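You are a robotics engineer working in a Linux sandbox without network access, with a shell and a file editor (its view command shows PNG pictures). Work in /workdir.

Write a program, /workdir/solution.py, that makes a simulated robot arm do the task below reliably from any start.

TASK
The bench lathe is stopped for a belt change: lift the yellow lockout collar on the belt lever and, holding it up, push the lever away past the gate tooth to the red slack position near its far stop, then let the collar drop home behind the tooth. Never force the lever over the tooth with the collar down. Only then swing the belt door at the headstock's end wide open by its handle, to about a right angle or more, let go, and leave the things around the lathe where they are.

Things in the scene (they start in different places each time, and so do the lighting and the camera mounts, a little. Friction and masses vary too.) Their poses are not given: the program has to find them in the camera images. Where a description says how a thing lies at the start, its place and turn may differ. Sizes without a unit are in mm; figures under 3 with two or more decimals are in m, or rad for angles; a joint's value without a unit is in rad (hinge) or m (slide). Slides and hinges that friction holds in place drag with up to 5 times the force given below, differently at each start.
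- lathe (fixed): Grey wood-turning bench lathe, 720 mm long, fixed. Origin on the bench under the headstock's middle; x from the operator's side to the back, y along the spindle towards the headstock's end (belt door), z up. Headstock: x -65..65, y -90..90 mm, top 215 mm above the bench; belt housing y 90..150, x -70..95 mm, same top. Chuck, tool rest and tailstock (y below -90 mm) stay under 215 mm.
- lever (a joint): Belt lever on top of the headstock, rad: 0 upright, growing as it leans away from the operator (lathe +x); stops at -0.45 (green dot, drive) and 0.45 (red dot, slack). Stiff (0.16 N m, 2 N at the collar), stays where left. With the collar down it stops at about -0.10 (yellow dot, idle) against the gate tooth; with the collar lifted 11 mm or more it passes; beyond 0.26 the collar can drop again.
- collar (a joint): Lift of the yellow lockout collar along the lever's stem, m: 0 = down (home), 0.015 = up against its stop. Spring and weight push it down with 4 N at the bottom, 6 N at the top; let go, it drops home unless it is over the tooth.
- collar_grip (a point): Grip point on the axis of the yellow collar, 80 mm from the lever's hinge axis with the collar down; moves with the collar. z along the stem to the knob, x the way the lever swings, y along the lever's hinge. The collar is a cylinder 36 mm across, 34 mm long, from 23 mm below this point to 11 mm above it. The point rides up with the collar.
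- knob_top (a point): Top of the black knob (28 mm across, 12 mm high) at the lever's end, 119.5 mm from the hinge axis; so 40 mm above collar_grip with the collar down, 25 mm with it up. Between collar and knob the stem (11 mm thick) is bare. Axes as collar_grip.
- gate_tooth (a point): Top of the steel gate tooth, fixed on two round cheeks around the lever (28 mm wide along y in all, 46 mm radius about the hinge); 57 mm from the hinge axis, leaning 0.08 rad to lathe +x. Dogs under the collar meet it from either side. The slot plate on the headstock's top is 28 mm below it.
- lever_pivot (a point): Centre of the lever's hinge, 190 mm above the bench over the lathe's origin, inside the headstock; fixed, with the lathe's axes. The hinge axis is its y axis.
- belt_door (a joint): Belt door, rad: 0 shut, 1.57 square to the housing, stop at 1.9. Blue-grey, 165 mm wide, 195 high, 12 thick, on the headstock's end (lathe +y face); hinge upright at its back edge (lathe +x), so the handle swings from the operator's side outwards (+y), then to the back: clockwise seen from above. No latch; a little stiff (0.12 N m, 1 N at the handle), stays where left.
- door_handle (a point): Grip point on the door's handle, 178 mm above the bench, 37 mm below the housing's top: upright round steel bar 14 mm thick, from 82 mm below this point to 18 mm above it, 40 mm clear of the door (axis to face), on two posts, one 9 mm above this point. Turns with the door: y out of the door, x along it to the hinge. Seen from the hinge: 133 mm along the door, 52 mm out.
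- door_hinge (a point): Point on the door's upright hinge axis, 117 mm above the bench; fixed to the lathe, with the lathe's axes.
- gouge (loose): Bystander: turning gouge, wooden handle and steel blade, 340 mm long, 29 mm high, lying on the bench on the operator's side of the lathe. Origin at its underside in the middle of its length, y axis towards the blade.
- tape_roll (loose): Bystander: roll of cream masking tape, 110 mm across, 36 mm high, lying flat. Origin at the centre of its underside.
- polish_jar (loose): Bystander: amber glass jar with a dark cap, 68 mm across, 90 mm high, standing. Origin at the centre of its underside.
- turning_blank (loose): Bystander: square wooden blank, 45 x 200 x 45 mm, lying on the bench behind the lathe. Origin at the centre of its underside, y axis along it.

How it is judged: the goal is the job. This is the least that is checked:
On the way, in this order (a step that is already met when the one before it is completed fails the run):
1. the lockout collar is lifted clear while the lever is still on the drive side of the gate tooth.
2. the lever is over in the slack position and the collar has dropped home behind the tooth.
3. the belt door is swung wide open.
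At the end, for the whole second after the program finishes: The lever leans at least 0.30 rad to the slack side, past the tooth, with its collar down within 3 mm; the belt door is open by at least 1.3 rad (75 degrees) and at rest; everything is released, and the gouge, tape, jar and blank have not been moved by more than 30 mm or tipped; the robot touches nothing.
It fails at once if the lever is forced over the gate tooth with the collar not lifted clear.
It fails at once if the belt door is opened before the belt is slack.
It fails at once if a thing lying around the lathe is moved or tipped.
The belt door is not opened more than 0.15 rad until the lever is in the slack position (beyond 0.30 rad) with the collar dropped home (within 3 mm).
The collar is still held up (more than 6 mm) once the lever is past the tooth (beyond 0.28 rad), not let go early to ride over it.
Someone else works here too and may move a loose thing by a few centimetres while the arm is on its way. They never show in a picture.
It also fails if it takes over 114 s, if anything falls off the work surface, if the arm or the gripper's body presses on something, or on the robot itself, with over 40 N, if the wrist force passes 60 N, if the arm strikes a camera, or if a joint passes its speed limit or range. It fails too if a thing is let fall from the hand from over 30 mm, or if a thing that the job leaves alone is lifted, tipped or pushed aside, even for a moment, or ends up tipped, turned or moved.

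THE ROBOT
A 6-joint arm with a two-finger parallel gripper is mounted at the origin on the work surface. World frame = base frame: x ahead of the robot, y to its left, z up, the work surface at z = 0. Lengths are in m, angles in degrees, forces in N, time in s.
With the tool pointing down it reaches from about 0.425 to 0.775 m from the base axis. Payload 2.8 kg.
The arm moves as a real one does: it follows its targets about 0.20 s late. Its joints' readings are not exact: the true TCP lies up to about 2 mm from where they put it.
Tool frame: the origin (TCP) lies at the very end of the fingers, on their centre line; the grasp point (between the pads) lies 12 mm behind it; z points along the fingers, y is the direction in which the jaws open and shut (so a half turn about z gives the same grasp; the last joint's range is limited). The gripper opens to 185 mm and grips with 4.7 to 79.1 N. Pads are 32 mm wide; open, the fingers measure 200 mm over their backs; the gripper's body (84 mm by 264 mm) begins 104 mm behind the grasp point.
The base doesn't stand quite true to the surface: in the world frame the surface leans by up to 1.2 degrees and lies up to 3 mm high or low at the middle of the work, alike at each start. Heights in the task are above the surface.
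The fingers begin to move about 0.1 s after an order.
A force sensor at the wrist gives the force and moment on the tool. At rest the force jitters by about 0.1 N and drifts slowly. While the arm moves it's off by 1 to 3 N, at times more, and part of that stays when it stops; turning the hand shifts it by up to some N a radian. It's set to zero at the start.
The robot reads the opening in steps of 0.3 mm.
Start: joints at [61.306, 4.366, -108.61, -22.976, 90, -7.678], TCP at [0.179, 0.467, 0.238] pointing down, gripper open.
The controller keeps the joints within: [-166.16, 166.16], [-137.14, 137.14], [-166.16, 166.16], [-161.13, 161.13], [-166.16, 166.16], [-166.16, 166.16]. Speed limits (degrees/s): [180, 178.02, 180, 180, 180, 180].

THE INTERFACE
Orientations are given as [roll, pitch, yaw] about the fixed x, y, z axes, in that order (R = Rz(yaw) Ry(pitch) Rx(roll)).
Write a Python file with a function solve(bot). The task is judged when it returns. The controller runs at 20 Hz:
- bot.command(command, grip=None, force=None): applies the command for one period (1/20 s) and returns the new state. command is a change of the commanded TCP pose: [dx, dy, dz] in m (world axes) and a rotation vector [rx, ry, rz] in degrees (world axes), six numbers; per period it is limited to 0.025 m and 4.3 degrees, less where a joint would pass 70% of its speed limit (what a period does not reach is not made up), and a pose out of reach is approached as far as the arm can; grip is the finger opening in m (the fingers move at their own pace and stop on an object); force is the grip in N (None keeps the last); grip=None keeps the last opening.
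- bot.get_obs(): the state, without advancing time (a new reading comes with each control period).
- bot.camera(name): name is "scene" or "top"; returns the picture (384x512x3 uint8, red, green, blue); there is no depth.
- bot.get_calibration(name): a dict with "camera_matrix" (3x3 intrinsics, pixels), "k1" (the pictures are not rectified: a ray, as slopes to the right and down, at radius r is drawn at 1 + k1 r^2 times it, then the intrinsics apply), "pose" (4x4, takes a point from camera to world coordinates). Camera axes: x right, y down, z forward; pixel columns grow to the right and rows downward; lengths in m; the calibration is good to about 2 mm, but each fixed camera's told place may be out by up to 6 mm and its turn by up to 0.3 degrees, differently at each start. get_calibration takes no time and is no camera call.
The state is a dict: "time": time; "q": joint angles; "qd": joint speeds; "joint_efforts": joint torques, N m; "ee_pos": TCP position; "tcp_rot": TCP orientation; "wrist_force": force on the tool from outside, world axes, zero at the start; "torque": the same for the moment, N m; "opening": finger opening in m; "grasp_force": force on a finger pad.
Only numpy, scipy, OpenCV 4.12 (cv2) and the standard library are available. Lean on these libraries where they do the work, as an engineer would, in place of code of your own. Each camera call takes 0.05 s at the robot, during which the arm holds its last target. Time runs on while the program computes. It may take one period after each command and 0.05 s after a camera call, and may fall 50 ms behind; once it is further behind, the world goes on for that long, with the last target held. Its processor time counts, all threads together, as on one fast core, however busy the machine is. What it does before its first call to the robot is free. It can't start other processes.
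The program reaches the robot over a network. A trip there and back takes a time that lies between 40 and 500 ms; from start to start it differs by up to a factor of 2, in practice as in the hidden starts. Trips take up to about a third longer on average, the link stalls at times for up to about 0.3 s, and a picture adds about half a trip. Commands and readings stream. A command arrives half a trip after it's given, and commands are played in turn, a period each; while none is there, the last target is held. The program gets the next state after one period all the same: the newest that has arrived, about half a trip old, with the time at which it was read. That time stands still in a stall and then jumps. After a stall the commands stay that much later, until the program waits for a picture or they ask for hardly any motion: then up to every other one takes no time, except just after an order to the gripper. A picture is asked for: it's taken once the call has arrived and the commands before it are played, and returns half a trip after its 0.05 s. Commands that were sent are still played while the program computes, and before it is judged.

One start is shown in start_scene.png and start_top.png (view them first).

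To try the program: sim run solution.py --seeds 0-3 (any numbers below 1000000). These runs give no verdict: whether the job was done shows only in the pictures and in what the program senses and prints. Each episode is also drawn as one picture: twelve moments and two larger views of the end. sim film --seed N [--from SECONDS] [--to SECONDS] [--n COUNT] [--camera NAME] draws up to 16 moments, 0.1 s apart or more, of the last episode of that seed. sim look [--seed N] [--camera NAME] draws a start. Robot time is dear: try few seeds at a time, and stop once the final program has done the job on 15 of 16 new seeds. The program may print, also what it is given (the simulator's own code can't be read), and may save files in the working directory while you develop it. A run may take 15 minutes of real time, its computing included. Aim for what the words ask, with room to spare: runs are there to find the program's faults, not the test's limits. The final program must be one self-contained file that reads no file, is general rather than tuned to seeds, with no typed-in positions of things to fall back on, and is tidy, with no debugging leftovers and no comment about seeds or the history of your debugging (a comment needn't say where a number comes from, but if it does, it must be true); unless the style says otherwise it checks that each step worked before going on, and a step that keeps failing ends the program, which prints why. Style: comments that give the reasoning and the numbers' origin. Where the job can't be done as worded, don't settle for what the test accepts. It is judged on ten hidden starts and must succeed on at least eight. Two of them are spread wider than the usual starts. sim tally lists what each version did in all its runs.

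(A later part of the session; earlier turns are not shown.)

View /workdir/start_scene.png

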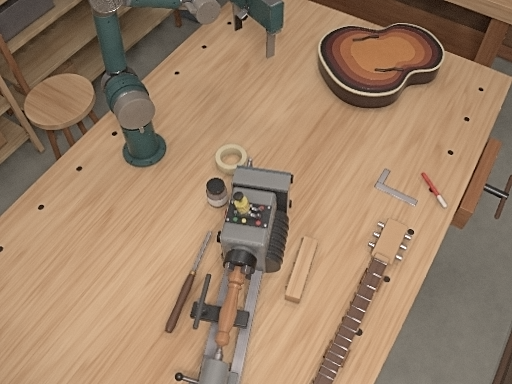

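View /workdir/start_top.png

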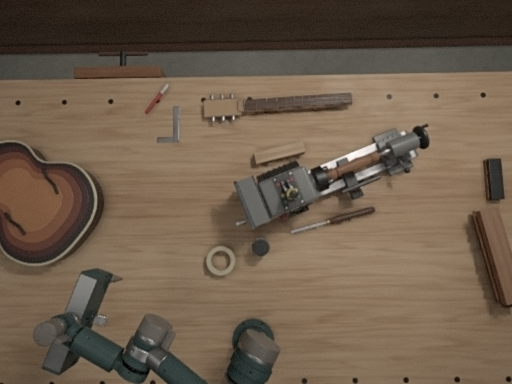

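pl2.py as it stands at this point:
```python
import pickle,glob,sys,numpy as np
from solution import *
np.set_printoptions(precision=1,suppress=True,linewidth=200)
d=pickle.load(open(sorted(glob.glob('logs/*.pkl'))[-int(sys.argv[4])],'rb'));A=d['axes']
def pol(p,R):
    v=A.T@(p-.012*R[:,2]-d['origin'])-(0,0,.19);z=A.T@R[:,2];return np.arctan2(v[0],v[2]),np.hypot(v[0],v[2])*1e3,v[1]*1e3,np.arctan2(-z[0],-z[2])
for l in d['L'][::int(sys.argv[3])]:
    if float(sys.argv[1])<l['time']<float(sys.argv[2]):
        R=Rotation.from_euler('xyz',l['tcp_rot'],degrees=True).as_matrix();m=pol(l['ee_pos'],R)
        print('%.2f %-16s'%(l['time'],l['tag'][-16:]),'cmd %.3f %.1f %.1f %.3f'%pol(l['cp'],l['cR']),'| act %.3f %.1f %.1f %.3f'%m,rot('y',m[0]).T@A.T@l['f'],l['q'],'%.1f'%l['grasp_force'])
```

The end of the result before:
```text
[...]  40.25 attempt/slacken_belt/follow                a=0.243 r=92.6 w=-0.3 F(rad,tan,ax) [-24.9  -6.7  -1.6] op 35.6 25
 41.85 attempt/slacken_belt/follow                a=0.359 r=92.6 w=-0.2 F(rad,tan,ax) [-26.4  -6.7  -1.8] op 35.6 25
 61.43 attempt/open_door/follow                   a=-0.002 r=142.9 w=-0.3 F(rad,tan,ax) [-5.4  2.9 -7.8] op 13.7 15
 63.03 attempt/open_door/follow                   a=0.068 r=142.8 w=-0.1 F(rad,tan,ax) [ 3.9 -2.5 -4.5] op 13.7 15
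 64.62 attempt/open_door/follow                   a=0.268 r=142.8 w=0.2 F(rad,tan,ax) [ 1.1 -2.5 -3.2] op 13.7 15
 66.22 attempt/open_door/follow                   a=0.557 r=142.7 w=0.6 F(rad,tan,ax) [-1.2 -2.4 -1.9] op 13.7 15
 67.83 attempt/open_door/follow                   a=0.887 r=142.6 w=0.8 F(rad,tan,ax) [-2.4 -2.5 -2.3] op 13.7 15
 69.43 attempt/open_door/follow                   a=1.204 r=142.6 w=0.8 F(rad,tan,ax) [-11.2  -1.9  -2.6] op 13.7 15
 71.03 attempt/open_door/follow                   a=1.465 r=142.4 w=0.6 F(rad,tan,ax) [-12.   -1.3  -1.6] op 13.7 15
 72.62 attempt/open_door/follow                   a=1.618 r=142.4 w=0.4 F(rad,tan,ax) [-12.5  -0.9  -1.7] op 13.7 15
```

```bash
cd /workdir; python3 pl2.py 29 47 6 2
```

View /workdir/pics/film_33_8.png

```text
29.14 old/squeeze/hold cmd -0.391 76.7 0.0 -0.170 | act -0.391 76.8 0.1 -0.171 [ 0.  -0.1 -0.1] [ -30.9   -8.2 -128.   -39.1   93.   -17.7] 0.0
29.44 old/squeeze/hold cmd -0.391 76.7 0.0 -0.170 | act -0.392 76.7 0.0 -0.171 [ 0.  -3.3  0. ] [ -30.9   -8.2 -128.   -39.1   93.   -17.7] 24.9
29.74 old/squeeze/hold cmd -0.391 76.7 0.0 -0.170 | act -0.392 76.7 0.0 -0.171 [ 0.1 -3.2  0.1] [ -30.9   -8.2 -128.   -39.1   93.   -17.7] 24.9
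30.04 lacken_belt/move cmd -0.392 79.0 0.0 -0.170 | act -0.392 76.7 0.0 -0.170 [ 0.1 -3.4  0. ] [ -30.9   -8.2 -128.   -39.1   93.   -17.7] 24.9
30.34 lacken_belt/move cmd -0.394 84.2 0.0 -0.170 | act -0.392 76.7 0.1 -0.170 [-0.  -3.3  0.2] [ -30.9   -8.2 -128.   -39.1   93.   -17.7] 24.9
30.64 lacken_belt/move cmd -0.396 89.3 0.0 -0.170 | act -0.401 78.1 0.2 -0.170 [  5.6 -11.   -4.4] [ -30.9   -8.5 -127.9  -38.7   92.9  -17.7] 24.9
30.95 lacken_belt/move cmd -0.397 91.7 0.0 -0.170 | act -0.405 83.1 0.2 -0.169 [  5.4 -14.1  -5.1] [ -30.9   -9.3 -127.5  -37.5   92.8  -17.7] 24.9
31.89 belt/settle/hold cmd -0.397 91.7 0.0 -0.170 | act -0.409 90.3 0.0 -0.169 [  5.4 -14.5  -6.3] [ -31.   -10.5 -126.8  -35.6   92.8  -17.8] 24.9
32.17 acken_belt/creep cmd -0.397 92.1 -0.0 -0.170 | act -0.409 90.3 0.0 -0.169 [  5.4 -14.6  -6.3] [ -31.   -10.5 -126.8  -35.6   92.8  -17.8] 24.9
32.48 acken_belt/creep cmd -0.397 92.6 -0.0 -0.170 | act -0.410 90.3 0.1 -0.169 [  5.4 -15.   -6.3] [ -31.   -10.5 -126.8  -35.6   92.8  -17.8] 24.9
32.79 acken_belt/creep cmd -0.398 93.0 -0.0 -0.170 | act -0.410 90.7 0.1 -0.169 [  4.8 -16.   -6.2] [ -31.   -10.5 -126.8  -35.5   92.8  -17.8] 24.9
33.09 acken_belt/creep cmd -0.398 93.5 -0.0 -0.170 | act -0.411 91.2 0.0 -0.169 [  5.  -14.5  -6.5] [ -31.   -10.6 -126.7  -35.4   92.8  -17.8] 24.9
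33.39 acken_belt/creep cmd -0.398 93.9 -0.0 -0.170 | act -0.411 91.6 0.0 -0.169 [  4.9 -14.6  -6.5] [ -31.   -10.7 -126.7  -35.3   92.8  -17.8] 24.9
33.67 acken_belt/creep cmd -0.398 94.4 -0.0 -0.170 | act -0.413 91.9 0.0 -0.168 [  5.7 -15.1  -9.1] [ -31.1  -10.7 -126.7  -35.2   92.8  -17.8] 24.9
33.98 cken_belt/follow cmd -0.398 93.9 -0.8 -0.170 | act -0.418 91.9 0.1 -0.167 [  6.  -15.9 -11.9] [ -31.1  -10.8 -126.7  -35.    92.8  -17.8] 24.9
34.27 cken_belt/follow cmd -0.394 92.8 -0.8 -0.166 | act -0.423 92.0 0.1 -0.165 [  5.8 -16.5 -15.1] [ -31.1  -10.8 -126.6  -34.9   92.8  -17.8] 25.0
34.59 cken_belt/follow cmd -0.386 92.4 -0.6 -0.159 | act -0.425 92.0 0.0 -0.165 [  5.9 -12.4 -14.7] [ -31.1  -10.8 -126.6  -34.9   92.8  -17.9] 25.0
34.88 cken_belt/follow cmd -0.376 92.4 -0.5 -0.149 | act -0.423 91.9 -0.1 -0.164 [ -0.9 -10.1  -9.1] [ -31.1  -10.8 -126.5  -34.7   92.8  -17.9] 25.0
35.17 cken_belt/follow cmd -0.363 92.7 -0.4 -0.137 | act -0.419 91.5 -0.2 -0.157 [-3.  -6.4 -6.2] [ -31.1  -10.5 -126.   -34.1   92.8  -17.9] 25.0
35.48 cken_belt/follow cmd -0.347 92.8 -0.4 -0.121 | act -0.409 91.4 -0.2 -0.148 [-2.9 -5.6 -6.2] [ -31.   -10.2 -125.1  -33.    92.7  -17.8] 25.0
35.78 cken_belt/follow cmd -0.329 92.8 -0.5 -0.103 | act -0.395 91.6 -0.2 -0.135 [-2.7 -6.  -6.2] [ -30.8   -9.7 -124.   -31.5   92.4  -17.6] 25.0
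36.08 cken_belt/follow cmd -0.308 92.9 -0.5 -0.083 | act -0.380 91.6 -0.2 -0.119 [-2.6 -6.  -6.1] [ -30.6   -9.2 -122.6  -29.9   92.1  -17.4] 25.0
36.39 cken_belt/follow cmd -0.285 93.0 -0.4 -0.060 | act -0.361 91.6 -0.2 -0.100 [-2.8 -5.9 -6.1] [ -30.3   -8.5 -120.9  -27.9   91.8  -17.2] 24.9
36.68 cken_belt/follow cmd -0.260 93.1 -0.5 -0.036 | act -0.340 91.6 -0.2 -0.081 [-2.8 -5.7 -6.1] [ -30.    -7.7 -119.2  -25.9   91.4  -17. ] 24.9
36.99 cken_belt/follow cmd -0.233 93.2 -0.5 -0.009 | act -0.316 91.6 -0.1 -0.057 [-2.8 -5.5 -5.9] [ -29.7   -6.7 -117.1  -23.5   91.   -16.7] 24.9
37.29 cken_belt/follow cmd -0.205 93.2 -0.4 0.018 | act -0.291 91.6 -0.2 -0.033 [-3.  -5.7 -5.8] [ -29.3   -5.7 -114.9  -21.    90.6  -16.4] 24.9
37.59 cken_belt/follow cmd -0.175 93.3 -0.4 0.048 | act -0.264 91.6 -0.1 -0.006 [-2.8 -5.4 -5.6] [ -29.    -4.5 -112.5  -18.3   90.2  -16. ] 24.9
37.88 cken_belt/follow cmd -0.144 93.4 -0.4 0.078 | act -0.237 91.6 -0.1 0.020 [-2.6 -5.4 -5.6] [ -28.7   -3.2 -110.1  -15.7   89.8  -15.7] 24.9
38.18 cken_belt/follow cmd -0.113 93.6 -0.4 0.109 | act -0.206 91.7 -0.1 0.050 [-2.4 -5.2 -5.6] [ -28.3   -1.8 -107.3  -12.7   89.4  -15.3] 24.9
38.49 cken_belt/follow cmd -0.080 93.7 -0.4 0.141 | act -0.173 91.7 -0.1 0.081 [-2.4 -5.  -5.6] [ -28.    -0.2 -104.4   -9.7   88.9  -15. ] 24.9
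38.78 cken_belt/follow cmd -0.047 93.8 -0.3 0.174 | act -0.142 91.8 -0.1 0.112 [-2.8 -4.9 -5.4] [ -27.6    1.4 -101.5   -6.7   88.5  -14.6] 24.9
39.09 cken_belt/follow cmd -0.013 93.9 -0.3 0.207 | act -0.108 91.8 -0.1 0.145 [-2.5 -4.7 -4.9] [-27.3   3.2 -98.3  -3.4  88.1 -14.2] 24.9
39.39 cken_belt/follow cmd 0.020 94.0 -0.3 0.240 | act -0.074 91.9 -0.0 0.177 [-2.7 -4.9 -4.7] [-27.    5.  -95.2  -0.2  87.7 -13.8] 24.9
39.69 cken_belt/follow cmd 0.054 94.1 -0.3 0.273 | act -0.039 92.0 -0.0 0.210 [-2.8 -4.4 -4.6] [-26.6   6.9 -91.9   3.   87.3 -13.4] 24.9
39.99 cken_belt/follow cmd 0.087 94.2 -0.2 0.306 | act -0.005 92.1 0.0 0.244 [-2.7 -4.3 -4.9] [-26.3   8.9 -88.5   6.2  86.9 -13. ] 24.9
40.28 cken_belt/follow cmd 0.120 94.4 -0.2 0.339 | act 0.022 92.0 0.0 0.269 [-2.8 -4.5 -4.7] [-26.1  10.4 -85.9   8.8  86.6 -12.7] 24.9
40.59 cken_belt/follow cmd 0.152 94.5 -0.2 0.371 | act 0.051 92.2 0.1 0.298 [-2.8 -4.3 -4.5] [-25.9  12.3 -82.8  11.6  86.3 -12.4] 24.9
40.89 cken_belt/follow cmd 0.184 94.6 -0.2 0.402 | act 0.085 92.3 0.1 0.331 [-2.8 -4.  -4.1] [-25.6  14.4 -79.3  14.9  86.  -12. ] 24.9
41.17 cken_belt/follow cmd 0.214 94.7 -0.1 0.432 | act 0.117 92.4 0.1 0.361 [-2.9 -4.  -4.3] [-25.4  16.4 -75.9  18.   85.8 -11.7] 24.9
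41.48 cken_belt/follow cmd 0.243 94.8 -0.1 0.462 | act 0.150 92.6 0.1 0.394 [-3. -4. -4.] [-25.1  18.6 -72.2  21.3  85.5 -11.3] 24.9
41.79 cken_belt/follow cmd 0.271 94.9 -0.0 0.489 | act 0.183 92.7 0.2 0.425 [-3.2 -3.6 -4.1] [-24.9  20.8 -68.5  24.6  85.2 -11. ] 24.9
42.07 cken_belt/follow cmd 0.298 95.0 0.0 0.516 | act 0.211 92.7 0.2 0.453 [-3.1 -3.8 -4.5] [-24.7  22.8 -65.2  27.4  85.  -10.7] 24.9
42.39 cken_belt/follow cmd 0.322 95.0 0.0 0.540 | act 0.242 92.8 0.2 0.484 [-3.2 -3.4 -4.8] [-24.6  25.2 -61.3  30.8  84.8 -10.4] 24.9
42.69 cken_belt/follow cmd 0.345 95.1 0.1 0.563 | act 0.269 92.8 0.3 0.511 [-2.9 -3.5 -4.8] [-24.4  27.3 -57.8  33.7  84.6 -10.1] 24.9
42.98 cken_belt/follow cmd 0.365 95.1 0.1 0.583 | act 0.294 92.9 0.3 0.535 [-2.8 -3.5 -5.5] [-24.2  29.2 -54.5  36.4  84.4  -9.8] 24.8
43.27 cken_belt/follow cmd 0.383 95.2 0.1 0.601 | act 0.317 92.9 0.4 0.558 [-3.1 -3.3 -5.6] [-24.1  31.1 -51.2  39.1  84.2  -9.6] 24.8
43.59 cken_belt/follow cmd 0.399 95.2 0.2 0.617 | act 0.341 93.0 0.4 0.581 [-3.  -3.4 -6.1] [-24.   33.2 -47.7  41.9  84.1  -9.3] 24.8
43.89 cken_belt/follow cmd 0.411 95.2 0.2 0.629 | act 0.360 93.0 0.4 0.600 [-3.1 -3.5 -6.3] [-23.9  34.9 -44.7  44.3  84.   -9.1] 24.8
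44.18 cken_belt/follow cmd 0.421 95.2 0.2 0.639 | act 0.377 93.0 0.4 0.616 [-3.3 -3.2 -6.6] [-23.8  36.5 -41.9  46.4  83.9  -9. ] 24.8
44.49 cken_belt/follow cmd 0.428 95.2 0.2 0.646 | act 0.391 93.0 0.5 0.630 [-3.2 -3.5 -7.1] [-23.7  37.9 -39.4  48.4  83.8  -8.8] 24.8
44.79 cken_belt/follow cmd 0.432 95.3 0.3 0.650 | act 0.403 93.1 0.5 0.641 [-3.1 -3.5 -7.1] [-23.7  39.1 -37.3  49.9  83.7  -8.7] 24.8
45.83 llow/settle/hold cmd 0.432 95.2 0.3 0.650 | act 0.417 93.1 0.5 0.655 [-3.2 -3.6 -7.7] [-23.6  40.6 -34.5  52.   83.7  -8.6] 24.8
46.12 acken_belt/creep cmd 0.432 94.5 0.3 0.650 | act 0.417 93.1 0.5 0.655 [-3.1 -3.6 -7.9] [-23.6  40.6 -34.5  52.   83.7  -8.6] 24.8
46.43 acken_belt/creep cmd 0.433 93.0 0.3 0.650 | act 0.417 93.1 0.5 0.655 [-3.2 -3.5 -7.7] [-23.6  40.6 -34.5  52.   83.7  -8.6] 24.8
46.72 acken_belt/creep cmd 0.434 91.5 0.3 0.650 | act 0.417 93.1 0.5 0.655 [-3.1 -3.5 -7.3] [-23.6  40.6 -34.5  52.   83.6  -8.6] 24.8
```

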